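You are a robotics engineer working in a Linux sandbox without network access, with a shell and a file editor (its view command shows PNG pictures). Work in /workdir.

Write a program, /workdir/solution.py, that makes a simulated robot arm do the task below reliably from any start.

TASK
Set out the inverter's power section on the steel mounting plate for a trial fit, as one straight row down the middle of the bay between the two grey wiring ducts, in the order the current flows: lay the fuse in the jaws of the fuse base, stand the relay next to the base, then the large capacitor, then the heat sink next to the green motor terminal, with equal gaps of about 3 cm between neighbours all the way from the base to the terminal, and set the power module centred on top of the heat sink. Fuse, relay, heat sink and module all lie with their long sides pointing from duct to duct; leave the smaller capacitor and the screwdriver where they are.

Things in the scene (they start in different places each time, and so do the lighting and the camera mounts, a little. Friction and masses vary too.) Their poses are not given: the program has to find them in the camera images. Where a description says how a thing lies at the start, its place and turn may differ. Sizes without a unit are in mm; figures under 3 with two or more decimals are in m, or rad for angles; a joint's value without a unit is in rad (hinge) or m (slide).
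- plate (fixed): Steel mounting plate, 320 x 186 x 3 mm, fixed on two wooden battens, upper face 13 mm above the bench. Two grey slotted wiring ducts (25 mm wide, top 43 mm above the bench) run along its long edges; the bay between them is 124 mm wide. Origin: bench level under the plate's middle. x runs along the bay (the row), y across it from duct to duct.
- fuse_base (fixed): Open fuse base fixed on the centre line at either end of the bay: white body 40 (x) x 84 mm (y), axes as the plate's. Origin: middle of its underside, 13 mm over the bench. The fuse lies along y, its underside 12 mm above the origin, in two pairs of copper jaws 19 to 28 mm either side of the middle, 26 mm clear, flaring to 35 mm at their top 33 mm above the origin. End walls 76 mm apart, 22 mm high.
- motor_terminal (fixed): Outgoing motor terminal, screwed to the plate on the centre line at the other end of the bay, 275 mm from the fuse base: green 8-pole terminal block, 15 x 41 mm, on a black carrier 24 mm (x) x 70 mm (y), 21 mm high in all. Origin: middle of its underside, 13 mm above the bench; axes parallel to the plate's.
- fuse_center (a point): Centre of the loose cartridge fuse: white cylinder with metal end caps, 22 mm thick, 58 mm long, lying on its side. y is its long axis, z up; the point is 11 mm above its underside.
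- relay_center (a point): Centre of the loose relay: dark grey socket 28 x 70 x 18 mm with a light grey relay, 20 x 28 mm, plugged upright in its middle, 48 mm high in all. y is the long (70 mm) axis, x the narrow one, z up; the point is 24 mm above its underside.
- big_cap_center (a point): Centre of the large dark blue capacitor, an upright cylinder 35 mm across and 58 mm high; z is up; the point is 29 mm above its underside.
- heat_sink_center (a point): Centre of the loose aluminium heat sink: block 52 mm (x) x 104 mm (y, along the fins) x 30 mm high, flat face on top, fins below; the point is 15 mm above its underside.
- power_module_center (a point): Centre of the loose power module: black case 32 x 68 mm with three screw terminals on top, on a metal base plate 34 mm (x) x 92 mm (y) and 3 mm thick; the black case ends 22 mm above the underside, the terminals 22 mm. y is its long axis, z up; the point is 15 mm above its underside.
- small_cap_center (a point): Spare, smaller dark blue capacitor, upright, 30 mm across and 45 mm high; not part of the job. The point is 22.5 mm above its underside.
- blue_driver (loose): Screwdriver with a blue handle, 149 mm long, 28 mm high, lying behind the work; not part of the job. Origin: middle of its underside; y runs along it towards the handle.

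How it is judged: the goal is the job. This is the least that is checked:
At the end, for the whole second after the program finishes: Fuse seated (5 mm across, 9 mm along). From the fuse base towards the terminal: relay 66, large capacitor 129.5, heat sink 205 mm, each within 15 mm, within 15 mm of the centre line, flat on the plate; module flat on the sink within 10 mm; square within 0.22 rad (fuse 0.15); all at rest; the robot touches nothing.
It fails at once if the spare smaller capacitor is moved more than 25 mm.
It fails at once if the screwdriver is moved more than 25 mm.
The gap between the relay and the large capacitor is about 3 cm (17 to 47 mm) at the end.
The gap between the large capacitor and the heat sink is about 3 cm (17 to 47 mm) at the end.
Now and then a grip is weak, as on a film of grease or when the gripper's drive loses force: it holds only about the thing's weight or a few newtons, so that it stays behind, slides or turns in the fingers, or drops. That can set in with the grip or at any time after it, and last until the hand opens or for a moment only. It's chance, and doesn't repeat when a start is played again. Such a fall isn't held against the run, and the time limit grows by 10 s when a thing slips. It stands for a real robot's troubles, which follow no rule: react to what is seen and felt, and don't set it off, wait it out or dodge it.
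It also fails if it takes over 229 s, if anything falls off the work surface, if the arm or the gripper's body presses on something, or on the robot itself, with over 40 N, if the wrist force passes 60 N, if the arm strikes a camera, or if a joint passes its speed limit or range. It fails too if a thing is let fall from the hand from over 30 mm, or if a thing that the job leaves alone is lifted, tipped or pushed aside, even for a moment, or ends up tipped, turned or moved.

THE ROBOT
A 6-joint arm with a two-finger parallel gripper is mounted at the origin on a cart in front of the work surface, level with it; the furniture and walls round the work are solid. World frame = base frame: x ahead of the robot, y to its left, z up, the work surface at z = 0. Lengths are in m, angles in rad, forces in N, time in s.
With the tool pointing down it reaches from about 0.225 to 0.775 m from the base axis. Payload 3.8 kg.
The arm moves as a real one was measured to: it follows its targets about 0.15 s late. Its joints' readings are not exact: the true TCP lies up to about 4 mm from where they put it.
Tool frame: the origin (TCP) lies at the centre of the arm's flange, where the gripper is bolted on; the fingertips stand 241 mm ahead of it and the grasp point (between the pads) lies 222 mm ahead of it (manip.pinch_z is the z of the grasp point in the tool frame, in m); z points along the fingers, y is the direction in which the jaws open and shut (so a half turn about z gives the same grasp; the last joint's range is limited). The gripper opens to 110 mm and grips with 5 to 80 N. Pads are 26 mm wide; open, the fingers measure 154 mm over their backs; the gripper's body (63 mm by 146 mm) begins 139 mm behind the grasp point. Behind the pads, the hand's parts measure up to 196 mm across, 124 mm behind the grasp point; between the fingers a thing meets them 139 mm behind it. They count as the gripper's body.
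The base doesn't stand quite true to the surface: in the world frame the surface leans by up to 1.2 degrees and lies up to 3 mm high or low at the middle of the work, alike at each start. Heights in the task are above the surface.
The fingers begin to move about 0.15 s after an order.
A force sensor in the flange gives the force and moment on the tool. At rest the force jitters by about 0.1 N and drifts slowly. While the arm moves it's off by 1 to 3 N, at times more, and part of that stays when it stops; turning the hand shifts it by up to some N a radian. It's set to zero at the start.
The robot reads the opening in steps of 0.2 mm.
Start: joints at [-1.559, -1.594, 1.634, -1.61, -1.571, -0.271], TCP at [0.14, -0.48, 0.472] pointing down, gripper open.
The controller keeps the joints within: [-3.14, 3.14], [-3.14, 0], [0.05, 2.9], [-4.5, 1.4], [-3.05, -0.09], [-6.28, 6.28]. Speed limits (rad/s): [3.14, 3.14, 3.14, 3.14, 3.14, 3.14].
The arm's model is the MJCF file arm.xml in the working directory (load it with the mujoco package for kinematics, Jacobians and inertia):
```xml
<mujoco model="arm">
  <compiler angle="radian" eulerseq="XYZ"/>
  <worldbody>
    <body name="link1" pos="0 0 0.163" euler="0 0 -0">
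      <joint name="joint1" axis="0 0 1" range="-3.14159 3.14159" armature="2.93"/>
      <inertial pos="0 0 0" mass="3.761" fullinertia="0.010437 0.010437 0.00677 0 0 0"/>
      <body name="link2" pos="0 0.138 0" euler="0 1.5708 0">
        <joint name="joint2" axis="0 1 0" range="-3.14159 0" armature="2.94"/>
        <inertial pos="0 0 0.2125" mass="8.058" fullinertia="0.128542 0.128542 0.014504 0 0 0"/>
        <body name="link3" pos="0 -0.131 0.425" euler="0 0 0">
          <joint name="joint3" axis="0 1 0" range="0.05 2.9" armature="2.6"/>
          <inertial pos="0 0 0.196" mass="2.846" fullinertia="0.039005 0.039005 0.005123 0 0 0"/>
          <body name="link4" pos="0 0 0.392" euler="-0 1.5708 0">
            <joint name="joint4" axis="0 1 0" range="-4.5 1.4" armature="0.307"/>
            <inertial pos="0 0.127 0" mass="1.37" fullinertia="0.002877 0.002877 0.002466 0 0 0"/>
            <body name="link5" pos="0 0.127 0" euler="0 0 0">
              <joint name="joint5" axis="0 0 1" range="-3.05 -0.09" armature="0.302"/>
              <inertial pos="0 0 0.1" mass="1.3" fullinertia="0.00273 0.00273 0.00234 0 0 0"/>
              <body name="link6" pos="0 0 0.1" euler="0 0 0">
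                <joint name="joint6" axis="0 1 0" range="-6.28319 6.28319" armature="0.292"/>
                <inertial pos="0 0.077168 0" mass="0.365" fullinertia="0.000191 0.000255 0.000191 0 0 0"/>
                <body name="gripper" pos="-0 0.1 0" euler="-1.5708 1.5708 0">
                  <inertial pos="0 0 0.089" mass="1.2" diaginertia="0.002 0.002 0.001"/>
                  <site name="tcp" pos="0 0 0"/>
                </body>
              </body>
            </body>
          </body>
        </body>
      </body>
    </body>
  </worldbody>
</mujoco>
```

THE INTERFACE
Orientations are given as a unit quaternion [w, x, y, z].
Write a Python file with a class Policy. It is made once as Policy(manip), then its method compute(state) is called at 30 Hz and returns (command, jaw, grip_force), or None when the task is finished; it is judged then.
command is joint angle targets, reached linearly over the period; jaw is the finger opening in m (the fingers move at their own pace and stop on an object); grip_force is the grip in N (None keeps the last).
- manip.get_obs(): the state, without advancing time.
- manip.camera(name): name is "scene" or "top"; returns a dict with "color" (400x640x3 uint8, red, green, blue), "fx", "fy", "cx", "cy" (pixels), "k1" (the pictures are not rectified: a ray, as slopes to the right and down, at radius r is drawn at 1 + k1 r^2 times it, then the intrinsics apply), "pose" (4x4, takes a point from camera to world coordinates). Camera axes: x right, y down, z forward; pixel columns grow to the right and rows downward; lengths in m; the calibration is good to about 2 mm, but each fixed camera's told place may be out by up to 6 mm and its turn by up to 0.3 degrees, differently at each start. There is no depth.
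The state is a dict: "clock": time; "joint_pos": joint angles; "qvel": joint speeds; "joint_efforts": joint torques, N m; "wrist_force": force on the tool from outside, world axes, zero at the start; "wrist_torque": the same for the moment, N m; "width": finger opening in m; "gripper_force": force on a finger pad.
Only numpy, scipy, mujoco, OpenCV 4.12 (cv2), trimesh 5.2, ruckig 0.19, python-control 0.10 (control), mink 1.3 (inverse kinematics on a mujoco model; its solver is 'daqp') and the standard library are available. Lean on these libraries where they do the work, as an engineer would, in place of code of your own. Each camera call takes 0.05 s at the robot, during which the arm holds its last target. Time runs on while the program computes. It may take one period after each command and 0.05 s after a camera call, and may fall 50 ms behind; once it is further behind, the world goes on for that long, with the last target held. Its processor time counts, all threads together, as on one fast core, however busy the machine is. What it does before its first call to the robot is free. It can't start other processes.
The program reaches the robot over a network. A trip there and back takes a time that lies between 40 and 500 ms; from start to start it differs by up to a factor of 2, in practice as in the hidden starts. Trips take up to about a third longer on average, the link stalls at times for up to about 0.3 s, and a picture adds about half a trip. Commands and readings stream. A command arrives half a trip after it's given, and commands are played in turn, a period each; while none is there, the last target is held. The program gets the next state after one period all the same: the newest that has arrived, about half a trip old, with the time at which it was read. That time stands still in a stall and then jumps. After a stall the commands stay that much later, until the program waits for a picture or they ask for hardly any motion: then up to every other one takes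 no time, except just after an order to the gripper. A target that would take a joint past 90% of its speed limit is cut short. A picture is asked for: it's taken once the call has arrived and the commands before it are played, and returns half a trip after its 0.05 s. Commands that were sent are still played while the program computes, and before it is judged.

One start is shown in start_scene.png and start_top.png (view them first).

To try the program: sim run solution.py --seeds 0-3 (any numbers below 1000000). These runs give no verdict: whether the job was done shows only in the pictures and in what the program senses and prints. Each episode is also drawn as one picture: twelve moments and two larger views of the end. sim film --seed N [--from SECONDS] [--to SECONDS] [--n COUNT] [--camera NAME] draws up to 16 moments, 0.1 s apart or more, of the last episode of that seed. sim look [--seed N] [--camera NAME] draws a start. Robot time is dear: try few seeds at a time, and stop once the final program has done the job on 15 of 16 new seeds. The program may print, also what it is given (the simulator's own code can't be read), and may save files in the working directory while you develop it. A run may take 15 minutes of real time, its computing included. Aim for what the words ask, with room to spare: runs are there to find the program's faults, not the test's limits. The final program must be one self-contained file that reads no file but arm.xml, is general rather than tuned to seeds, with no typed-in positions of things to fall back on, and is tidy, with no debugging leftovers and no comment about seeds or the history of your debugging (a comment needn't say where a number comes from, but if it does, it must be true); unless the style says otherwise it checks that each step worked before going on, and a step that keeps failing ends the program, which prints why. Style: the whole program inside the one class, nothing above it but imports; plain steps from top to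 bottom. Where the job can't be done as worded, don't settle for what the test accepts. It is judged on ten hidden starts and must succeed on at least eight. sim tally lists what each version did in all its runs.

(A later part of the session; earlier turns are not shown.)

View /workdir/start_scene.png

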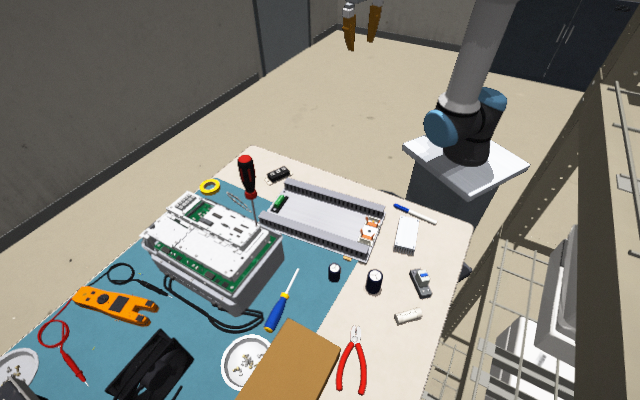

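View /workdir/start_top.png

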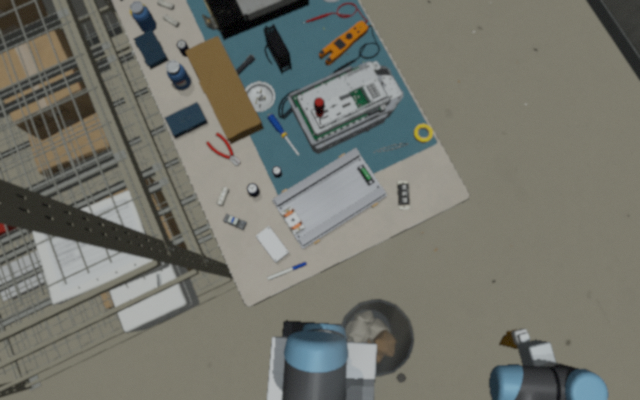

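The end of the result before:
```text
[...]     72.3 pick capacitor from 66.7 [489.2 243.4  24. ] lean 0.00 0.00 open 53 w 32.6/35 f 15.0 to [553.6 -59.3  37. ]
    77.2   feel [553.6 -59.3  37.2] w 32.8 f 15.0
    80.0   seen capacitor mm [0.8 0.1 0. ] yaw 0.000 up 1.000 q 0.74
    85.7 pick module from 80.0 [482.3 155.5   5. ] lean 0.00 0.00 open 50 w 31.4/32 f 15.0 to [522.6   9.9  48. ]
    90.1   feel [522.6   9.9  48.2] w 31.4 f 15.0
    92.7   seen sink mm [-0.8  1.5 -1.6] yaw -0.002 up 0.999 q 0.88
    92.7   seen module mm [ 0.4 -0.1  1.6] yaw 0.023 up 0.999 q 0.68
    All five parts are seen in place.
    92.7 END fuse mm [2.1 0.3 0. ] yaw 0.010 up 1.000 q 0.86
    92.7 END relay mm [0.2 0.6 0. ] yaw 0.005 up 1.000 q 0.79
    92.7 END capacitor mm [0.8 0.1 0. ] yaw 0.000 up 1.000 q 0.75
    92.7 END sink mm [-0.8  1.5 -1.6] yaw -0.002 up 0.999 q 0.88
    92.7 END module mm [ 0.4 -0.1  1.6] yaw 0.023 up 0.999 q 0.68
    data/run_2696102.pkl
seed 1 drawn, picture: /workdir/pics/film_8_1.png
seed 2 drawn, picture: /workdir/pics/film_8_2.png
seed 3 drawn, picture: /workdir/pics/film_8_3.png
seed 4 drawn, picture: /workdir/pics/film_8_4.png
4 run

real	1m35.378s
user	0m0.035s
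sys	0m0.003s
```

```bash
cd /workdir; cat > dev/t10.py <<'E'
from rep import *
# replay follow_parts: file:index,...
A=[]
for arg in sys.argv[1:]:
  fn,idx=arg.split(':');R=pickle.load(open(f'data/run_{fn}.pkl','rb'))
  for i in eval(idx+','):
    p,w,a=restore(R,i);old=dict(p.pose);t=time.process_time()
    try:p.follow_parts(*a)
    except RuntimeError as e:print(e)
    n=a[0];print(fn,i,'t %.1f'%(time.process_time()-t))
    for k in p.holds:
        if p.pose[k] is not old[k]:
            e=np.linalg.solve(p.goal(k),p.pose[k]);print('   ',k,e[:3,3]*1000,e[2,:3],'yaw %.3f'%e[1,0],np.array(p.evidence(k,p.pose[k],p.cams.values())))
    for c in p.cams.values(): A+=[crop(p,c,p.shape[n],p.pose[n],5,28,False),crop(p,c,p.shape[n],p.pose[n],5,28),crop(p,{**c,'color':(c['empty']*c['white']).clip(0,255).astype(np.uint8)},[],p.pose[n],5,28)]
save('dev/a.png',grid(A,6))
E
python dev/t10.py 2674166:7,9,11 2689145:10
cat > dev/t11.py <<'E'
from rep import *
import glob
for fn in sorted(glob.glob('data/run_*'),key=os.path.getmtime)[1:]:
    R=pickle.load(open(fn,'rb'));i=[k for k,s in enumerate(R[2]) if s[0]=='cal'][1]
    p,_,a=restore(R,i);p.calibrate(*a);print(fn,p.misses[:18].round(1),np.sort(abs(p.misses[18:]))[-3:])
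E
python dev/t11.py
```

View /workdir/dev/a.png

```text
2674166 7 t 0.5
    sink [2.944 1.175 0.863] [0.091 0.014 0.996] yaw 0.004 [1713.461    0.9  ]
2674166 9 t 1.3
    sink [ 4.017  2.161 -2.925] [ 0.181 -0.008  0.983] yaw 0.011 [633.186   0.847]
    module [ 4.93  -2.437  4.72 ] [-0.059 -0.021  0.998] yaw 0.000 [1335.723    0.693]
2674166 11 t 0.9
    sink [ 4.317  0.172 -3.776] [ 0.199 -0.023  0.98 ] yaw 0.018 [593.284   0.822]
    module [ 2.82  -1.265  3.871] [-0.199  0.018  0.98 ] yaw -0.021 [1281.244    0.674]
2689145 10 t 1.1
    sink [ 0.307 -1.908  0.   ] [-0.  0.  1.] yaw 0.007 [484.052   0.802]
    module [-0.041  0.742 -0.   ] [0. 0. 1.] yaw 0.000 [1147.552    0.589]
data/run_2536590.pkl [ 0.7  0.6  1.  -0.5 -0.5 -0.6 -0.8 -0.7 -1.   2.2 -0.5  1.4 -0.1  0.9 -0.2  0.2  1.8  0.6] [1.052 1.898 4.377]
data/run_2696102.pkl [ 0.1 -1.   0.1  1.2 -0.5 -2.3 -0.1  1.1  0.1 -0.2 -0.1  0.8 -0.1  1.  -0.2 -0.1  0.7  0.3] [0.866 0.889 1.235]
data/run_2689145.pkl [-0.6 -0.2  1.2  0.4 -1.2  0.4  0.2 -0.2 -0.2 -0.1  0.2 -0.3  0.1  0.7  0.1  0.6  0.5  0.6] [0.935 1.257 3.068]
data/run_2674166.pkl [ 0.7 -0.3  0.3  1.6  0.7 -0.8  0.8 -0.6 -1.3  0.9  0.1  0.5 -0.1  1.2 -0.2  1.2  0.1  0.3] [1.075 1.469 2.85 ]
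```

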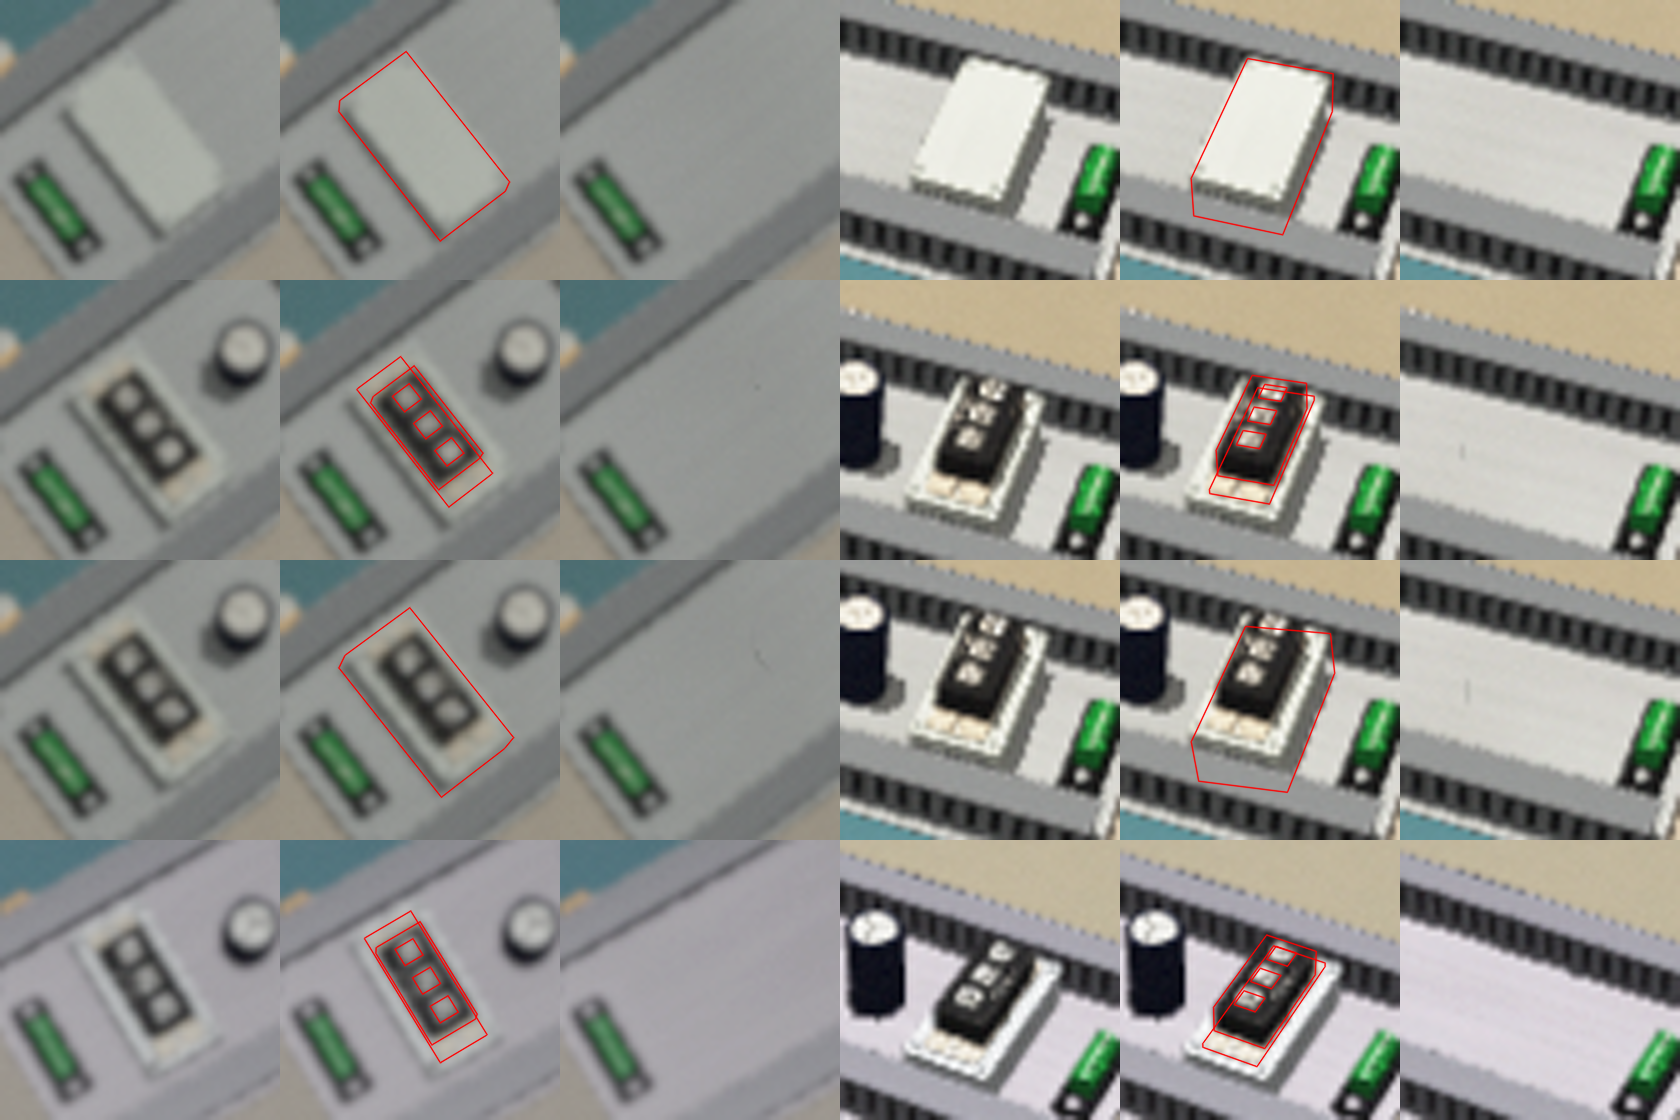

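```bash
cd /workdir; cat > dev/t12.py <<'E'
from rep import *
O=pickle.load(open('data/off.pkl','rb'));B,Mo=pickle.load(open('data/cal0.pkl','rb'));A=[]
for s in O:
    P=O[s][2]['module']
    if P[0,3]<.56 or P[1,3]<.2: continue
    p=Policy(M(pickle.load(open(f'data/look/{s}.pkl','rb'))));p.bench=B;p.mount=Mo;ims=[]
    for n in p.BLUR:
        c=p.picture(n);Q=p.fit([c],p.shape['module'][:2],P,(0,1,5))
        Y,X=np.mgrid[-.05:.05:.00025,-.025:.025:.00025];uv=p.project(c,p.apply(Q,np.dstack([X,Y,0*X+.007]))).astype(np.float32)
        im=cv2.remap(c['image'],uv[...,0],uv[...,1],cv2.INTER_CUBIC)*200;im[::40,::3]=[255,0,0];im[::3,20::40]=[255,0,0];ims.append(im)
    A.append(np.hstack(ims))
save('dev/a.png',grid(A[:8],4))
E
python dev/t12.py; python -c "import mujoco;print(mujoco.__version__)"
```

View /workdir/dev/a.png

```text
3.10.0
```

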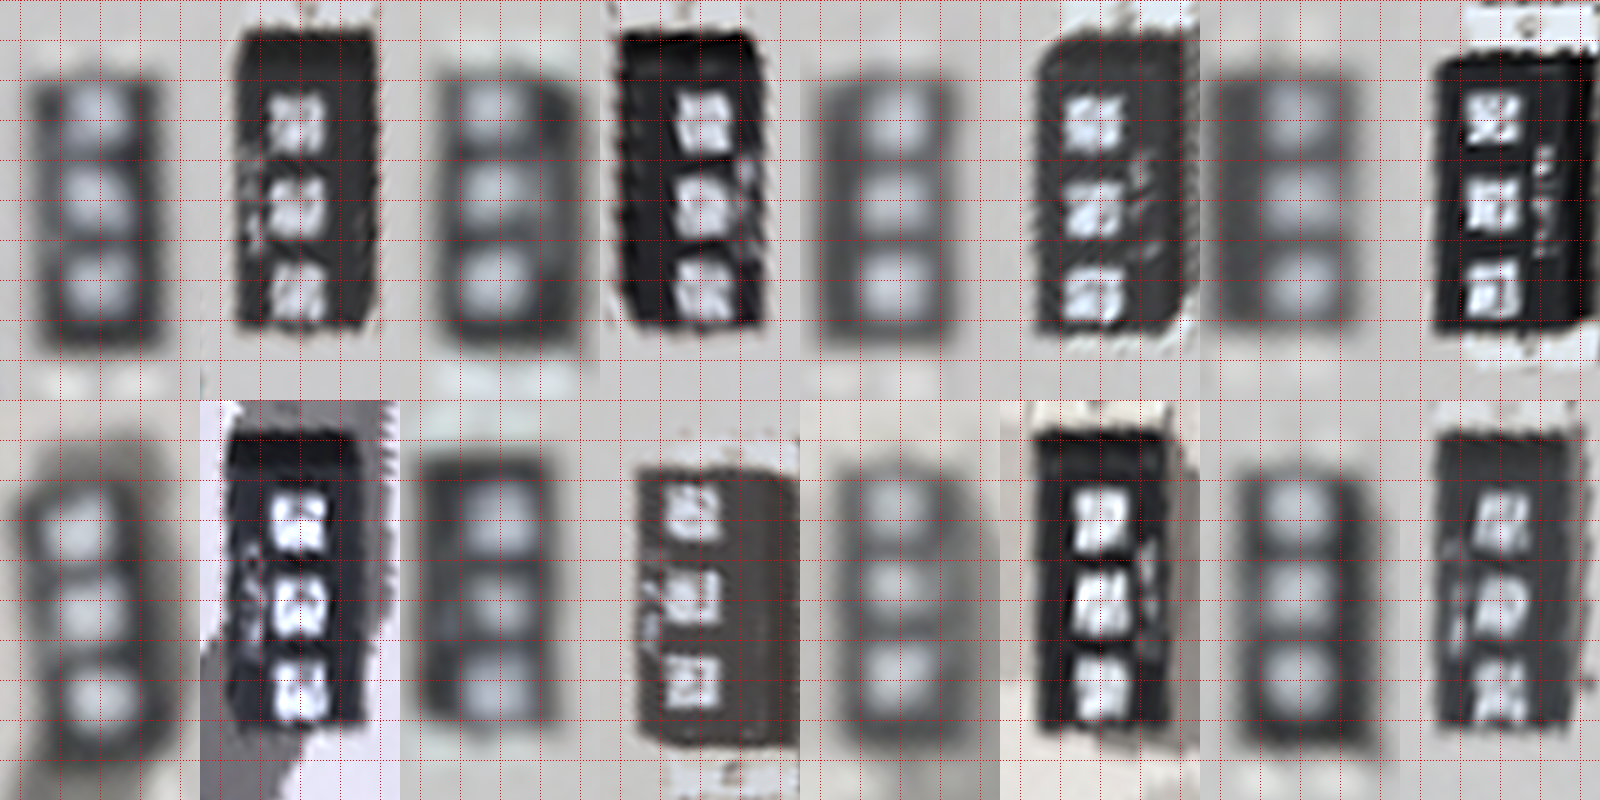

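```bash
cd /workdir; PYTHONPATH=dev python - <<'E'
from ed import *
rep("box(13, 12, 6.5, 7, 1.15, 0, y)","box(14, 14, 6.5, 7, 1.1, 0, y)");rep("-12, 6.5, 0.22)","-12, 6.5, 0.26)")
meth('best_fit','''
    def best_fit(self, name, guesses, unmoved=None):
        """Quality and pose of the best fit from these guesses.

        A pose in which the part can rest counts for more than a free fit, and no change counts most.
        """
        shape, others, cams = self.shape[name], self.others(name), self.cams.values()
        options = [] if unmoved is None else [(1.1, unmoved)]
        for guess in guesses:
            free = self.unroll(name, self.fit(cams, shape, guess, range(6), others))
            options.append((0.65, free))
            for pose in guess, free:
                pose = self.fit(cams, shape, self.come_to_rest(name, pose), (0, 1, 5), others)
                options.append((1.0, self.come_to_rest(name, pose)))
        results = []
        for weight, pose in options:
            gain, quality = self.evidence(name, pose, cams)
            results.append((weight * gain, quality, pose))
        return max(results, key=lambda result: result[0])[1:]

    def come_to_rest(self, name, pose):
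        """Where the part ends up if it sinks slowly from this pose onto the other things."""
        model = self.physics[name]
        data = mujoco.MjData(model)
        for other, place in self.pose.items():
            if other != name and (other == "plate" or place[2, 3] - self.drop(other, place) < pose[2, 3]):
                k = model.body(other).mocapid[0]
                data.mocap_pos[k] = place[:3, 3]
                mujoco.mju_mat2Quat(data.mocap_quat[k], place[:3, :3].ravel())
        data.qpos[:3] = pose[:3, 3]
        mujoco.mju_mat2Quat(data.qpos[3:], pose[:3, :3].ravel())
        for _ in range(100):
            data.qvel[:] = 0
            mujoco.mj_step(model, data, 5)
        rest = self.frame(data.body(name).xpos)
        rest[:3, :3] = data.body(name).xmat.reshape(3, 3)
        return self.unroll(name, rest)
''')
meth('laid_flat','XXX');rep('\n\nXXX','')
rep('''    def box(self, sx''','''    def build_physics(self, moving):
        """A MuJoCo model in which one part is free and all other things can be put anywhere."""
        spec, kind = mujoco.MjSpec(), mujoco.mjtGeom
        spec.default.geom.solref = [0.005, 1]
        spec.worldbody.add_geom(type=kind.mjGEOM_PLANE, size=[2, 2, 1])
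        for name, shape in self.shape.items():
            body = spec.worldbody.add_body(name=name, mocap=name != moving, pos=[0, 0, -1])
            if name == moving:
                body.add_freejoint()
            for solid in shape:
                points = solid["points"]
                lower, upper = points.reshape(2, -1, 3).mean(1)
                if len(points) == 8:
                    body.add_geom(type=kind.mjGEOM_BOX, pos=points.mean(0), size=np.ptp(points, axis=0) / 2)
                else:
                    radius = -solid["planes"][2] @ [*lower, 1]
                    body.add_geom(type=kind.mjGEOM_CYLINDER, fromto=[*lower, *upper], size=[radius, 0, 0])
        return spec.compile()

    def box(self, sx''')
rep("        self.build_shapes()\n","        self.build_shapes()\n        self.physics = {name: self.build_physics(name) for name in self.holds}\n")
rep("box(320, 186, 10, 13,","box(320, 186, 0, 13,")
rep("quality, pose = self.best_fit(name, guesses)\n","quality, pose = self.best_fit(name, guesses, None if name == moved else self.pose[name])\n")
meth('survey','''
    def survey(self):
        """Touch both ends of the empty bay and one duct, hover beyond the plate, and have the hand pictured."""
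        plate = self.pose["plate"]
        eye = self.cams["scene"]["pose"][:3, 3]
        near = np.sign((eye - plate[:3, 3]) @ plate[:3, 0])
        stations = [(-0.085, -0.012, self.PLATE_TOP, 0.09), (0.075, -0.012, self.PLATE_TOP, 0),
                    (0.075, 0.0745, self.DUCT_TOP, 0.06), (0.24, 0, None, 0.09)]
        for x, y, level, crossing in stations:
            spot = self.apply(plate, [near * x, near * y, level + 0.009 if level else crossing])
            bearing = np.arctan2(*(eye - spot)[1::-1])
            hand = self.frame(spot, [0, 0, bearing - np.pi / 2]) @ self.DOWN   # a finger's back faces the camera
            yield from self.travel(hand, crossing)
            yield from self.move(hand, 0.6)
            if level != self.DUCT_TOP:
                yield from self.settle()
                self.sight_hand()
            if level:
                contact = yield from self.feel([0, 0, -1], 0.02)
                if contact is None:
                    raise RuntimeError("the plate is not where the cameras put it")
                self.touches.append(self.apply(self.bench, contact - [0, 0, level]))
                yield from self.move(hand)
''')
rep("    PLATE_TOP = 0.013\n","    PLATE_TOP, DUCT_TOP = 0.013, 0.043\n")
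rep("(self.apply(to_bench, self.touches)[:, 2] - self.PLATE_TOP) / 0.0003","self.apply(to_bench, self.touches)[:, 2] / 0.00015")
rep("[0.0015] * 3]","[0.002] * 3]")
rep("[[.58,-.07,.013],[.52,.08,.013]]","[[.58,-.07,0],[.52,.08,0],[.45,.05,0]]",'dev/off.py')
rep('([0.005, 0.005, 0.003], 0.08)','([0.006, 0.006, 0.003], 0.08)')
meth('set_jaw','''
    def set_jaw(self, opening):
        """Order an opening and wait until the fingers are there, or have closed on something."""
        self.jaw = opening
        since = self.state["clock"]
        first = width = self.state["width"]
        for _ in range(60):
            yield
            now = self.state["width"]
            if abs(now - opening) < 0.001:
                return
            if now > first - 0.002 or abs(now - width) > 0.0003:
                since, width = self.state["clock"], now
            elif self.state["clock"] - since > 0.25:
                return
''')
rep('''        width = self.state["width"]
        yield from self.travel(hand, self.carrying_height(plan), 0.6, self.hand_empty)
        shifted = plan["askew"] or abs(self.state["width"] - width) > 0.001
        gap = 0.02 if shifted or name == "fuse" else 0.005
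''','''        width, self.weakest = self.state["width"], self.GRIP
        yield from self.travel(hand, self.carrying_height(plan), 0.6, self.hand_empty)
        shifted = plan["askew"] or abs(self.state["width"] - width) > 0.001 or self.weakest < 0.8 * self.GRIP
        gap = 0.02 if shifted or name == "fuse" else 0.006
''')
rep("        self.state = state\n",'        self.state = state\n        self.weakest = min(self.weakest, state["gripper_force"])\n')
rep("        self.jaw = 0.0\n","        self.jaw = 0.0\n        self.weakest = 0.0                                     # least grip felt during a carry\n")
E
cat > dev/drop.py <<'E'
# synthetic drops drawn on real backgrounds: can the part be found again and a way home be planned?
from rep import *
import mujoco,glob
from scipy.spatial.transform import Rotation as Ro
F=sorted(glob.glob('data/run_*'),key=os.path.getmtime)[1:5]
def paint(p,truth,rng):
    out={}
    for n,c in p.cams.items():
        im=c['empty'].copy();k=3
        for name in p.holds:
            w=p.window(c,p.apply(truth[name],p.corners(p.shape[name])),10);C={**c,'fx':c['fx']*k,'fy':c['fy']*k,'cx':c['cx']*k+1,'cy':c['cy']*k+1,'name':'scene'}
            W=tuple(slice(s.start*k,s.stop*k) for s in w);cover,faces=p.draw(C,p.shape[name],truth[name],W)
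            vis=cv2.erode(p.depth(C,[(p.shape[name],truth[name])],W),np.ones((2,2)))<p.depth(C,[(p.shape[o],P) for o,P in truth.items() if o!=name],W)
            cover=cover*vis[...,None];t=p.tints(p.shape[name],truth[name],faces)[0];t=t*rng.uniform(.93,1.1,(len(t),1))
            L=cv2.resize(np.dstack([cover@t,cover.sum(-1)]).astype(np.float32),None,fx=1/k,fy=1/k,interpolation=cv2.INTER_AREA);L=p.blur(L,p.BLUR[n])
            im[w]+=L[...,:3]-L[...,3:]*c['empty'][w]
        col=(im*c['white']+rng.normal(0,1.2,im.shape)).clip(0,255).astype(np.uint8);out[n]={**c,'color':col,'image':col/c['white']}
    return out
def fall(p,n,pose,v,rng):
    m=p.physics[n];d=mujoco.MjData(m)
    for o,P in p.pose.items():
        if o!=n:k=m.body(o).mocapid[0];d.mocap_pos[k]=P[:3,3];mujoco.mju_mat2Quat(d.mocap_quat[k],P[:3,:3].ravel())
    d.qpos[:3]=pose[:3,3];mujoco.mju_mat2Quat(d.qpos[3:],pose[:3,:3].ravel());d.qvel[:3]=v;d.qvel[3:]=rng.normal(0,1.5,3)
    mujoco.mj_step(m,d,300)
    for i in range(60): d.qvel*=.8;mujoco.mj_step(m,d,10)
    T=p.frame(d.body(n).xpos);T[:3,:3]=d.body(n).xmat.reshape(3,3);return p.unroll(n,T)
def one(seed):
    rng=np.random.default_rng(seed);R=pickle.load(open(F[seed%4],'rb'));idx=[i for i,s in enumerate(R[2]) if s[0]=='follow'][:5]
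    p,_,(n,g)=restore(R,idx[seed//4%5])
    for k in p.holds:p.pose[k]=p.come_to_rest(k,p.pose[k])
    g=p.goal(n);pl=p.plan(n,g);u=rng.uniform(.3,1)
    a,b=p.to_path(pl['pick']),p.to_path(pl['place']);h=a+u*(b-a);h[2]=p.carrying_height(pl);v=(b-a)[:3]*[1,1,0];v*=.27/np.linalg.norm(v)*(u<.9)
    T=fall(p,n,p.from_path(h)@np.linalg.solve(pl['pick'],p.pose[n]),v,rng)
    p.earlier=paint(p,p.pose,rng);p.cams=paint(p,{**p.pose,n:T},rng);t=time.process_time();msg='%d %s up %s z %.0f'%(seed,n,T[2,:3].round(2),T[2,3]*1000);im=None
    try:
        p.follow_parts(n,g);E=p.pose[n];ax={'fuse':[1],'capacitor':[2]}.get(n,[1,2])
        ang=max(np.degrees(np.arccos(np.clip((abs if k==1 else float)(E[:3,k]@T[:3,k]),-1,1))) for k in ax);e=1000*np.linalg.norm((E-T)[:3,3])
        msg+=' | err %.1f mm %.0f deg q %.2f t %.1f %s|'%(e,ang,p.evidence(n,E,p.cams.values())[1],time.process_time()-t,'BADSEE' if e>5 or ang>12 else '')
        im=np.hstack([crop(p,c,p.shape[n][:2],E,4,25) for c in p.cams.values()]);cv2.putText(im,str(seed),(3,15),0,.5,(255,255,0))
    except RuntimeError as e: msg+=' BADSEE '+str(e)
    p.pose[n]=T
    try:
        for k in range(9):
            w=[x for x in p.working_order() if not p.in_place(x)]
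            if n not in w:break
            t=time.process_time();pl=p.next_move(sorted(w,key=lambda x:x!=n));p.pose[pl['name']]=pl['goal'];msg+=' %s>%s(%.1fs)'%(pl['name'][:3],'home' if p.in_place(pl['name']) else 'up' if pl['goal'][2,2]>.9 else 'side',time.process_time()-t)
        else: msg+=' BADLOOP'
    except RuntimeError as e: msg+=' BADPLAN '+str(e)
    print(msg,flush=True);return im if 'BAD' in msg else None
if __name__=='__main__':
    from multiprocessing import Pool
    A=[a for a in Pool(4).map(one,eval(sys.argv[1]),1) if a is not None]
    if A: save('dev/a.png',grid(A[:24],4))
E
python dev/t10.py 2674166:5,7,9 2689145:10 2696102:9; python dev/drop.py "range(80)" | sort -n
```

View /workdir/dev/a.png

```text
2674166 5 t 0.7
    fuse [ 1.96  -2.032 -0.003] [0. 0. 1.] yaw -0.001 [441.257   0.848]
2674166 7 t 0.5
    sink [ 0.848  1.19  -0.007] [-0.  0.  1.] yaw 0.010 [1589.       0.912]
2674166 9 t 1.4
    module [ 2.209 -0.25  -0.007] [0. 0. 1.] yaw -0.004 [1344.939    0.715]
2689145 10 t 1.4
    module [ 0.008  0.599 -0.007] [-0.  0.  1.] yaw 0.005 [1234.99     0.653]
2696102 9 t 1.4
    module [ 0.264 -0.197 -0.007] [-0.  0.  1.] yaw -0.001 [1378.712    0.738]
0 fuse up [ 0.   -0.67  0.75] z 41 | err 1.3 mm 2 deg q 0.95 t 3.2 | fus>home(0.1s)
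1 fuse up [0. 0. 1.] z 11 | err 0.2 mm 0 deg q 0.99 t 2.8 | fus>home(0.0s)
2 fuse up [-0.  0.  1.] z 24 | err 0.4 mm 0 deg q 0.99 t 2.7 | rel>home(0.1s) cap>home(0.6s) BADPLAN there is no room to move the fuse
3 fuse up [ 0. -0.  1.] z 11 | err 0.1 mm 0 deg q 0.99 t 2.4 | fus>home(0.0s)
4 relay up [-0.  0.  1.] z 37 | err 0.0 mm 0 deg q 0.99 t 1.0 | rel>home(0.0s)
5 relay up [-0.  0.  1.] z 37 | err 0.1 mm 0 deg q 0.99 t 3.4 | rel>home(0.0s)
6 fuse up [0. 0. 1.] z 24 | err 12.8 mm 1 deg q 0.60 t 1.2 BADSEE| fus>home(0.0s)
7 relay up [ 0.   -0.81 -0.58] z 38 | err 10.1 mm 10 deg q 0.58 t 4.0 BADSEE| BADPLAN there is no room to move the relay
8 sink up [-0.35  0.    0.94] z 23 | err 0.3 mm 0 deg q 0.99 t 3.2 | sin>home(0.0s)
9 sink up [ 0.08 -0.    1.  ] z 30 | err 0.1 mm 0 deg q 1.00 t 0.9 | sin>home(0.0s)
10 relay up [-0.  0.  1.] z 37 | err 0.1 mm 0 deg q 0.99 t 1.1 | rel>home(0.0s)
11 sink up [-0.   -0.07  1.  ] z 60 | err 0.8 mm 1 deg q 0.99 t 5.2 | sin>home(0.0s)
12 capacitor up [ 0. -0.  1.] z 72 | err 0.0 mm 0 deg q 0.98 t 4.9 | cap>home(0.3s)
13 capacitor up [0. 0. 1.] z 42 | err 0.0 mm 0 deg q 0.97 t 1.3 | cap>home(0.4s)
14 sink up [ 0.06 -0.29  0.96] z 44 | err 13.7 mm 16 deg q 0.68 t 1.0 BADSEE| sin>home(0.1s)
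15 capacitor up [ 0. -1. -0.] z 30 | err 0.3 mm 0 deg q 0.99 t 4.6 | mod>home(0.6s) BADPLAN there is no room to move the capacitor
16 module up [ 0.47 -0.7  -0.54] z 48 | err 1.5 mm 3 deg q 0.88 t 6.8 | BADPLAN there is no room to move the module
17 module up [-0. -0.  1.] z 58 | err 0.1 mm 0 deg q 0.95 t 1.6 | mod>home(0.1s)
18 capacitor up [-0. -1. -0.] z 17 | err 0.1 mm 0 deg q 0.99 t 4.1 | cap>side(0.4s) cap>home(0.1s)
19 module up [ 0.03 -0.12  0.99] z 53 | err 0.2 mm 0 deg q 0.99 t 5.3 | mod>home(0.1s)
20 fuse up [0. 0. 1.] z 11 | err 0.2 mm 0 deg q 0.99 t 2.6 | fus>home(0.0s)
21 fuse up [ 0. -0.  1.] z 36 | err 0.1 mm 0 deg q 0.98 t 0.8 |
22 fuse up [-0.  0.  1.] z 24 | err 0.2 mm 0 deg q 0.98 t 2.3 | fus>home(0.0s)
23 fuse up [ 0. -0.  1.] z 24 | err 0.3 mm 0 deg q 0.98 t 1.3 | rel>home(0.1s) sin>home(0.1s) cap>home(0.3s) mod>home(0.1s) BADPLAN there is no room to move the fuse
24 relay up [-0.  0.  1.] z 37 | err 0.1 mm 0 deg q 0.99 t 3.6 | rel>home(0.0s)
25 relay up [-0.99  0.   -0.13] z 13 | err 0.0 mm 0 deg q 0.99 t 4.0 | rel>side(0.1s) rel>home(0.0s)
26 fuse up [ 0. -0.  1.] z 24 | err 0.2 mm 0 deg q 0.99 t 2.4 | fus>home(0.0s)
27 relay up [ 0.16 -0.44  0.88] z 52 | err 0.4 mm 0 deg q 0.99 t 4.3 | rel>home(0.1s)
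28 sink up [-0.  0.  1.] z 28 | err 0.1 mm 0 deg q 1.00 t 0.9 |
29 sink up [-1.  0.  0.] z 26 | err 0.3 mm 180 deg q 1.01 t 3.6 BADSEE| cap>home(0.3s) sin>side(0.1s) sin>up(0.0s) sin>home(0.1s)
30 relay up [-0.    0.64  0.77] z 41 | err 0.4 mm 1 deg q 0.97 t 4.1 | rel>home(0.0s)
31 sink up [-0.  0.  1.] z 28 | err 0.1 mm 0 deg q 0.99 t 1.0 | sin>home(0.0s)
32 capacitor up [ 0. -1. -0.] z 17 | err 0.1 mm 0 deg q 0.99 t 4.0 | cap>side(0.3s) cap>home(0.1s)
33 capacitor up [ 0.   -0.74  0.67] z 46 | err 0.1 mm 0 deg q 0.97 t 4.5 | mod>home(1.0s) BADPLAN there is no room to move the capacitor
34 sink up [0. 0. 1.] z 15 | err 0.1 mm 0 deg q 1.00 t 3.2 | sin>home(0.0s)
35 capacitor up [ 0. -1. -0.] z 17 | err 0.1 mm 0 deg q 0.99 t 4.1 | cap>side(0.3s) cap>home(0.1s)
36 module up [-0.06 -0.21  0.98] z 54 | err 13.2 mm 46 deg q 0.54 t 6.9 BADSEE| mod>home(0.1s)
37 module up [ 0. -0.  1.] z 58 | err 0.1 mm 0 deg q 0.95 t 1.6 | mod>home(0.1s)
38 capacitor up [-0. -1. -0.] z 17 | err 0.1 mm 0 deg q 0.99 t 3.7 | cap>home(0.1s)
39 module up [ 0.04 -0.12  0.99] z 52 | err 0.1 mm 0 deg q 0.99 t 5.3 | mod>home(0.1s)
40 fuse up [ 0. -0.  1.] z 24 | err 0.1 mm 0 deg q 0.97 t 2.5 | sin>home(0.1s) cap>home(0.3s) mod>home(0.1s) BADPLAN there is no room to move the fuse
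41 fuse up [ 0. -0.  1.] z 36 | err 0.1 mm 0 deg q 0.98 t 0.6 |
42 fuse up [ 0. -0.  1.] z 24 | err 0.2 mm 0 deg q 0.98 t 2.8 | rel>home(0.1s) sin>home(0.1s) cap>home(0.7s) mod>home(0.1s) BADPLAN there is no room to move the fuse
43 fuse up [0.   0.32 0.95] z 33 | err 0.8 mm 1 deg q 0.97 t 2.9 | fus>home(0.0s)
44 relay up [0. 0. 1.] z 37 | err 0.0 mm 0 deg q 0.99 t 3.6 | rel>home(0.1s)
45 relay up [ 0.   -0.55  0.83] z 52 | err 0.3 mm 0 deg q 0.99 t 4.2 | rel>home(0.1s)
46 fuse up [0. 0. 1.] z 24 | err 0.2 mm 0 deg q 1.01 t 2.6 | fus>home(0.0s)
47 relay up [ 0.   -0.45  0.89] z 50 | err 0.2 mm 0 deg q 0.99 t 3.7 | rel>home(0.1s)
48 sink up [ 0. -0. -1.] z 15 | err 0.0 mm 180 deg q 0.99 t 2.9 BADSEE| cap>home(0.4s) BADPLAN there is no room to move the sink
49 sink up [ 0.12 -0.07  0.99] z 35 | err 0.4 mm 0 deg q 0.97 t 3.4 | sin>up(0.1s) sin>home(0.0s)
50 relay up [-0.  0.  1.] z 37 | err 0.0 mm 0 deg q 0.99 t 3.6 | rel>home(0.0s)
51 sink up [-0.  0.  1.] z 28 | err 0.2 mm 0 deg q 1.00 t 0.8 | sin>home(0.0s)
52 capacitor up [-0.  0.  1.] z 72 | err 0.3 mm 0 deg q 0.95 t 6.7 | cap>home(0.3s)
53 capacitor up [ 0. -1. -0.] z 17 | err 0.1 mm 0 deg q 0.99 t 4.6 | cap>side(0.4s) cap>home(0.1s)
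54 sink up [0. 0. 1.] z 15 | err 0.1 mm 0 deg q 1.00 t 3.3 | sin>home(0.0s)
55 capacitor up [ 0.   -0.95  0.32] z 39 | err 0.4 mm 0 deg q 0.98 t 4.5 | mod>home(0.7s) BADPLAN there is no room to move the capacitor
56 module up [-1.    0.   -0.05] z 29 | err 0.2 mm 0 deg q 0.95 t 6.5 | mod>side(0.3s) mod>home(0.0s)
57 module up [ 0. -0.  1.] z 58 | err 0.1 mm 0 deg q 0.96 t 1.3 | mod>home(0.1s)
58 capacitor up [-0. -1. -0.] z 17 | err 0.1 mm 0 deg q 0.99 t 4.2 | cap>side(0.3s) cap>home(0.1s)
59 module up [-0.78 -0.    0.62] z 43 | err 0.0 mm 0 deg q 0.99 t 6.1 | mod>home(0.1s)
60 fuse up [0. 0. 1.] z 11 | err 0.3 mm 0 deg q 0.99 t 2.9 | fus>home(0.0s)
61 fuse up [0. 0. 1.] z 11 | err 0.1 mm 0 deg q 0.98 t 2.4 | fus>home(0.0s)
62 fuse up [ 0. -0.  1.] z 24 | err 0.1 mm 0 deg q 0.97 t 2.5 | fus>home(0.0s)
63 fuse up [0. 0. 1.] z 24 | err 0.1 mm 0 deg q 0.96 t 2.3 | fus>home(0.0s)
64 relay up [-0.  0.  1.] z 37 | err 0.1 mm 0 deg q 0.99 t 1.2 | rel>home(0.0s)
65 relay up [-1.  0. -0.] z 14 | err 0.0 mm 0 deg q 0.99 t 4.2 | rel>side(0.1s) rel>home(0.0s)
66 fuse up [-0.  0.  1.] z 24 | err 0.6 mm 0 deg q 0.97 t 2.7 | sin>home(0.1s) cap>home(0.6s) mod>home(0.1s) BADPLAN there is no room to move the fuse
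67 relay up [-0.    0.81 -0.58] z 25 | err 2.4 mm 39 deg q 0.32 t 5.3 BADSEE| sin>home(0.1s) cap>home(0.4s) mod>home(0.2s) BADPLAN there is no room to move the relay
68 sink up [-1.  0.  0.] z 26 | err 0.0 mm 180 deg q 0.99 t 3.2 BADSEE| sin>side(0.1s) sin>up(0.0s) sin>home(0.0s)
69 sink up [ 0. -0. -1.] z 28 | err 0.2 mm 180 deg q 1.00 t 0.9 BADSEE| cap>home(0.7s) BADPLAN there is no room to move the sink
70 relay up [-0.99  0.   -0.13] z 13 | err 0.1 mm 0 deg q 0.99 t 5.3 | rel>side(0.1s) rel>home(0.0s)
71 sink up [-0.08 -0.    1.  ] z 60 | err 0.0 mm 0 deg q 0.98 t 4.1 | sin>home(0.0s)
72 capacitor up [ 0.   -0.87  0.49] z 42 | err 0.5 mm 2 deg q 0.96 t 4.6 | cap>side(0.6s) cap>home(0.1s)
73 capacitor up [-0.   -1.    0.02] z 31 | err 0.1 mm 1 deg q 0.98 t 4.8 | mod>home(0.6s) BADPLAN there is no room to move the capacitor
74 sink up [ 0.   -0.31  0.95] z 43 | err 0.3 mm 0 deg q 0.99 t 1.1 | sin>home(0.1s)
75 capacitor up [ 0. -0.  1.] z 29 | err 0.0 mm 0 deg q 0.99 t 4.1 | cap>home(0.2s)
76 module up [0. 0. 1.] z 58 | err 0.0 mm 0 deg q 0.96 t 2.0 | mod>home(0.1s)
77 module up [-0.  0.  1.] z 58 | err 0.1 mm 0 deg q 0.96 t 1.7 | mod>home(0.1s)
78 capacitor up [-0.   -0.97 -0.24] z 24 | err 0.3 mm 0 deg q 0.99 t 3.6 | cap>side(0.4s) cap>home(0.1s)
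79 module up [ 0. -0.  1.] z 58 | err 0.1 mm 0 deg q 0.93 t 1.3 | mod>home(0.1s)
```

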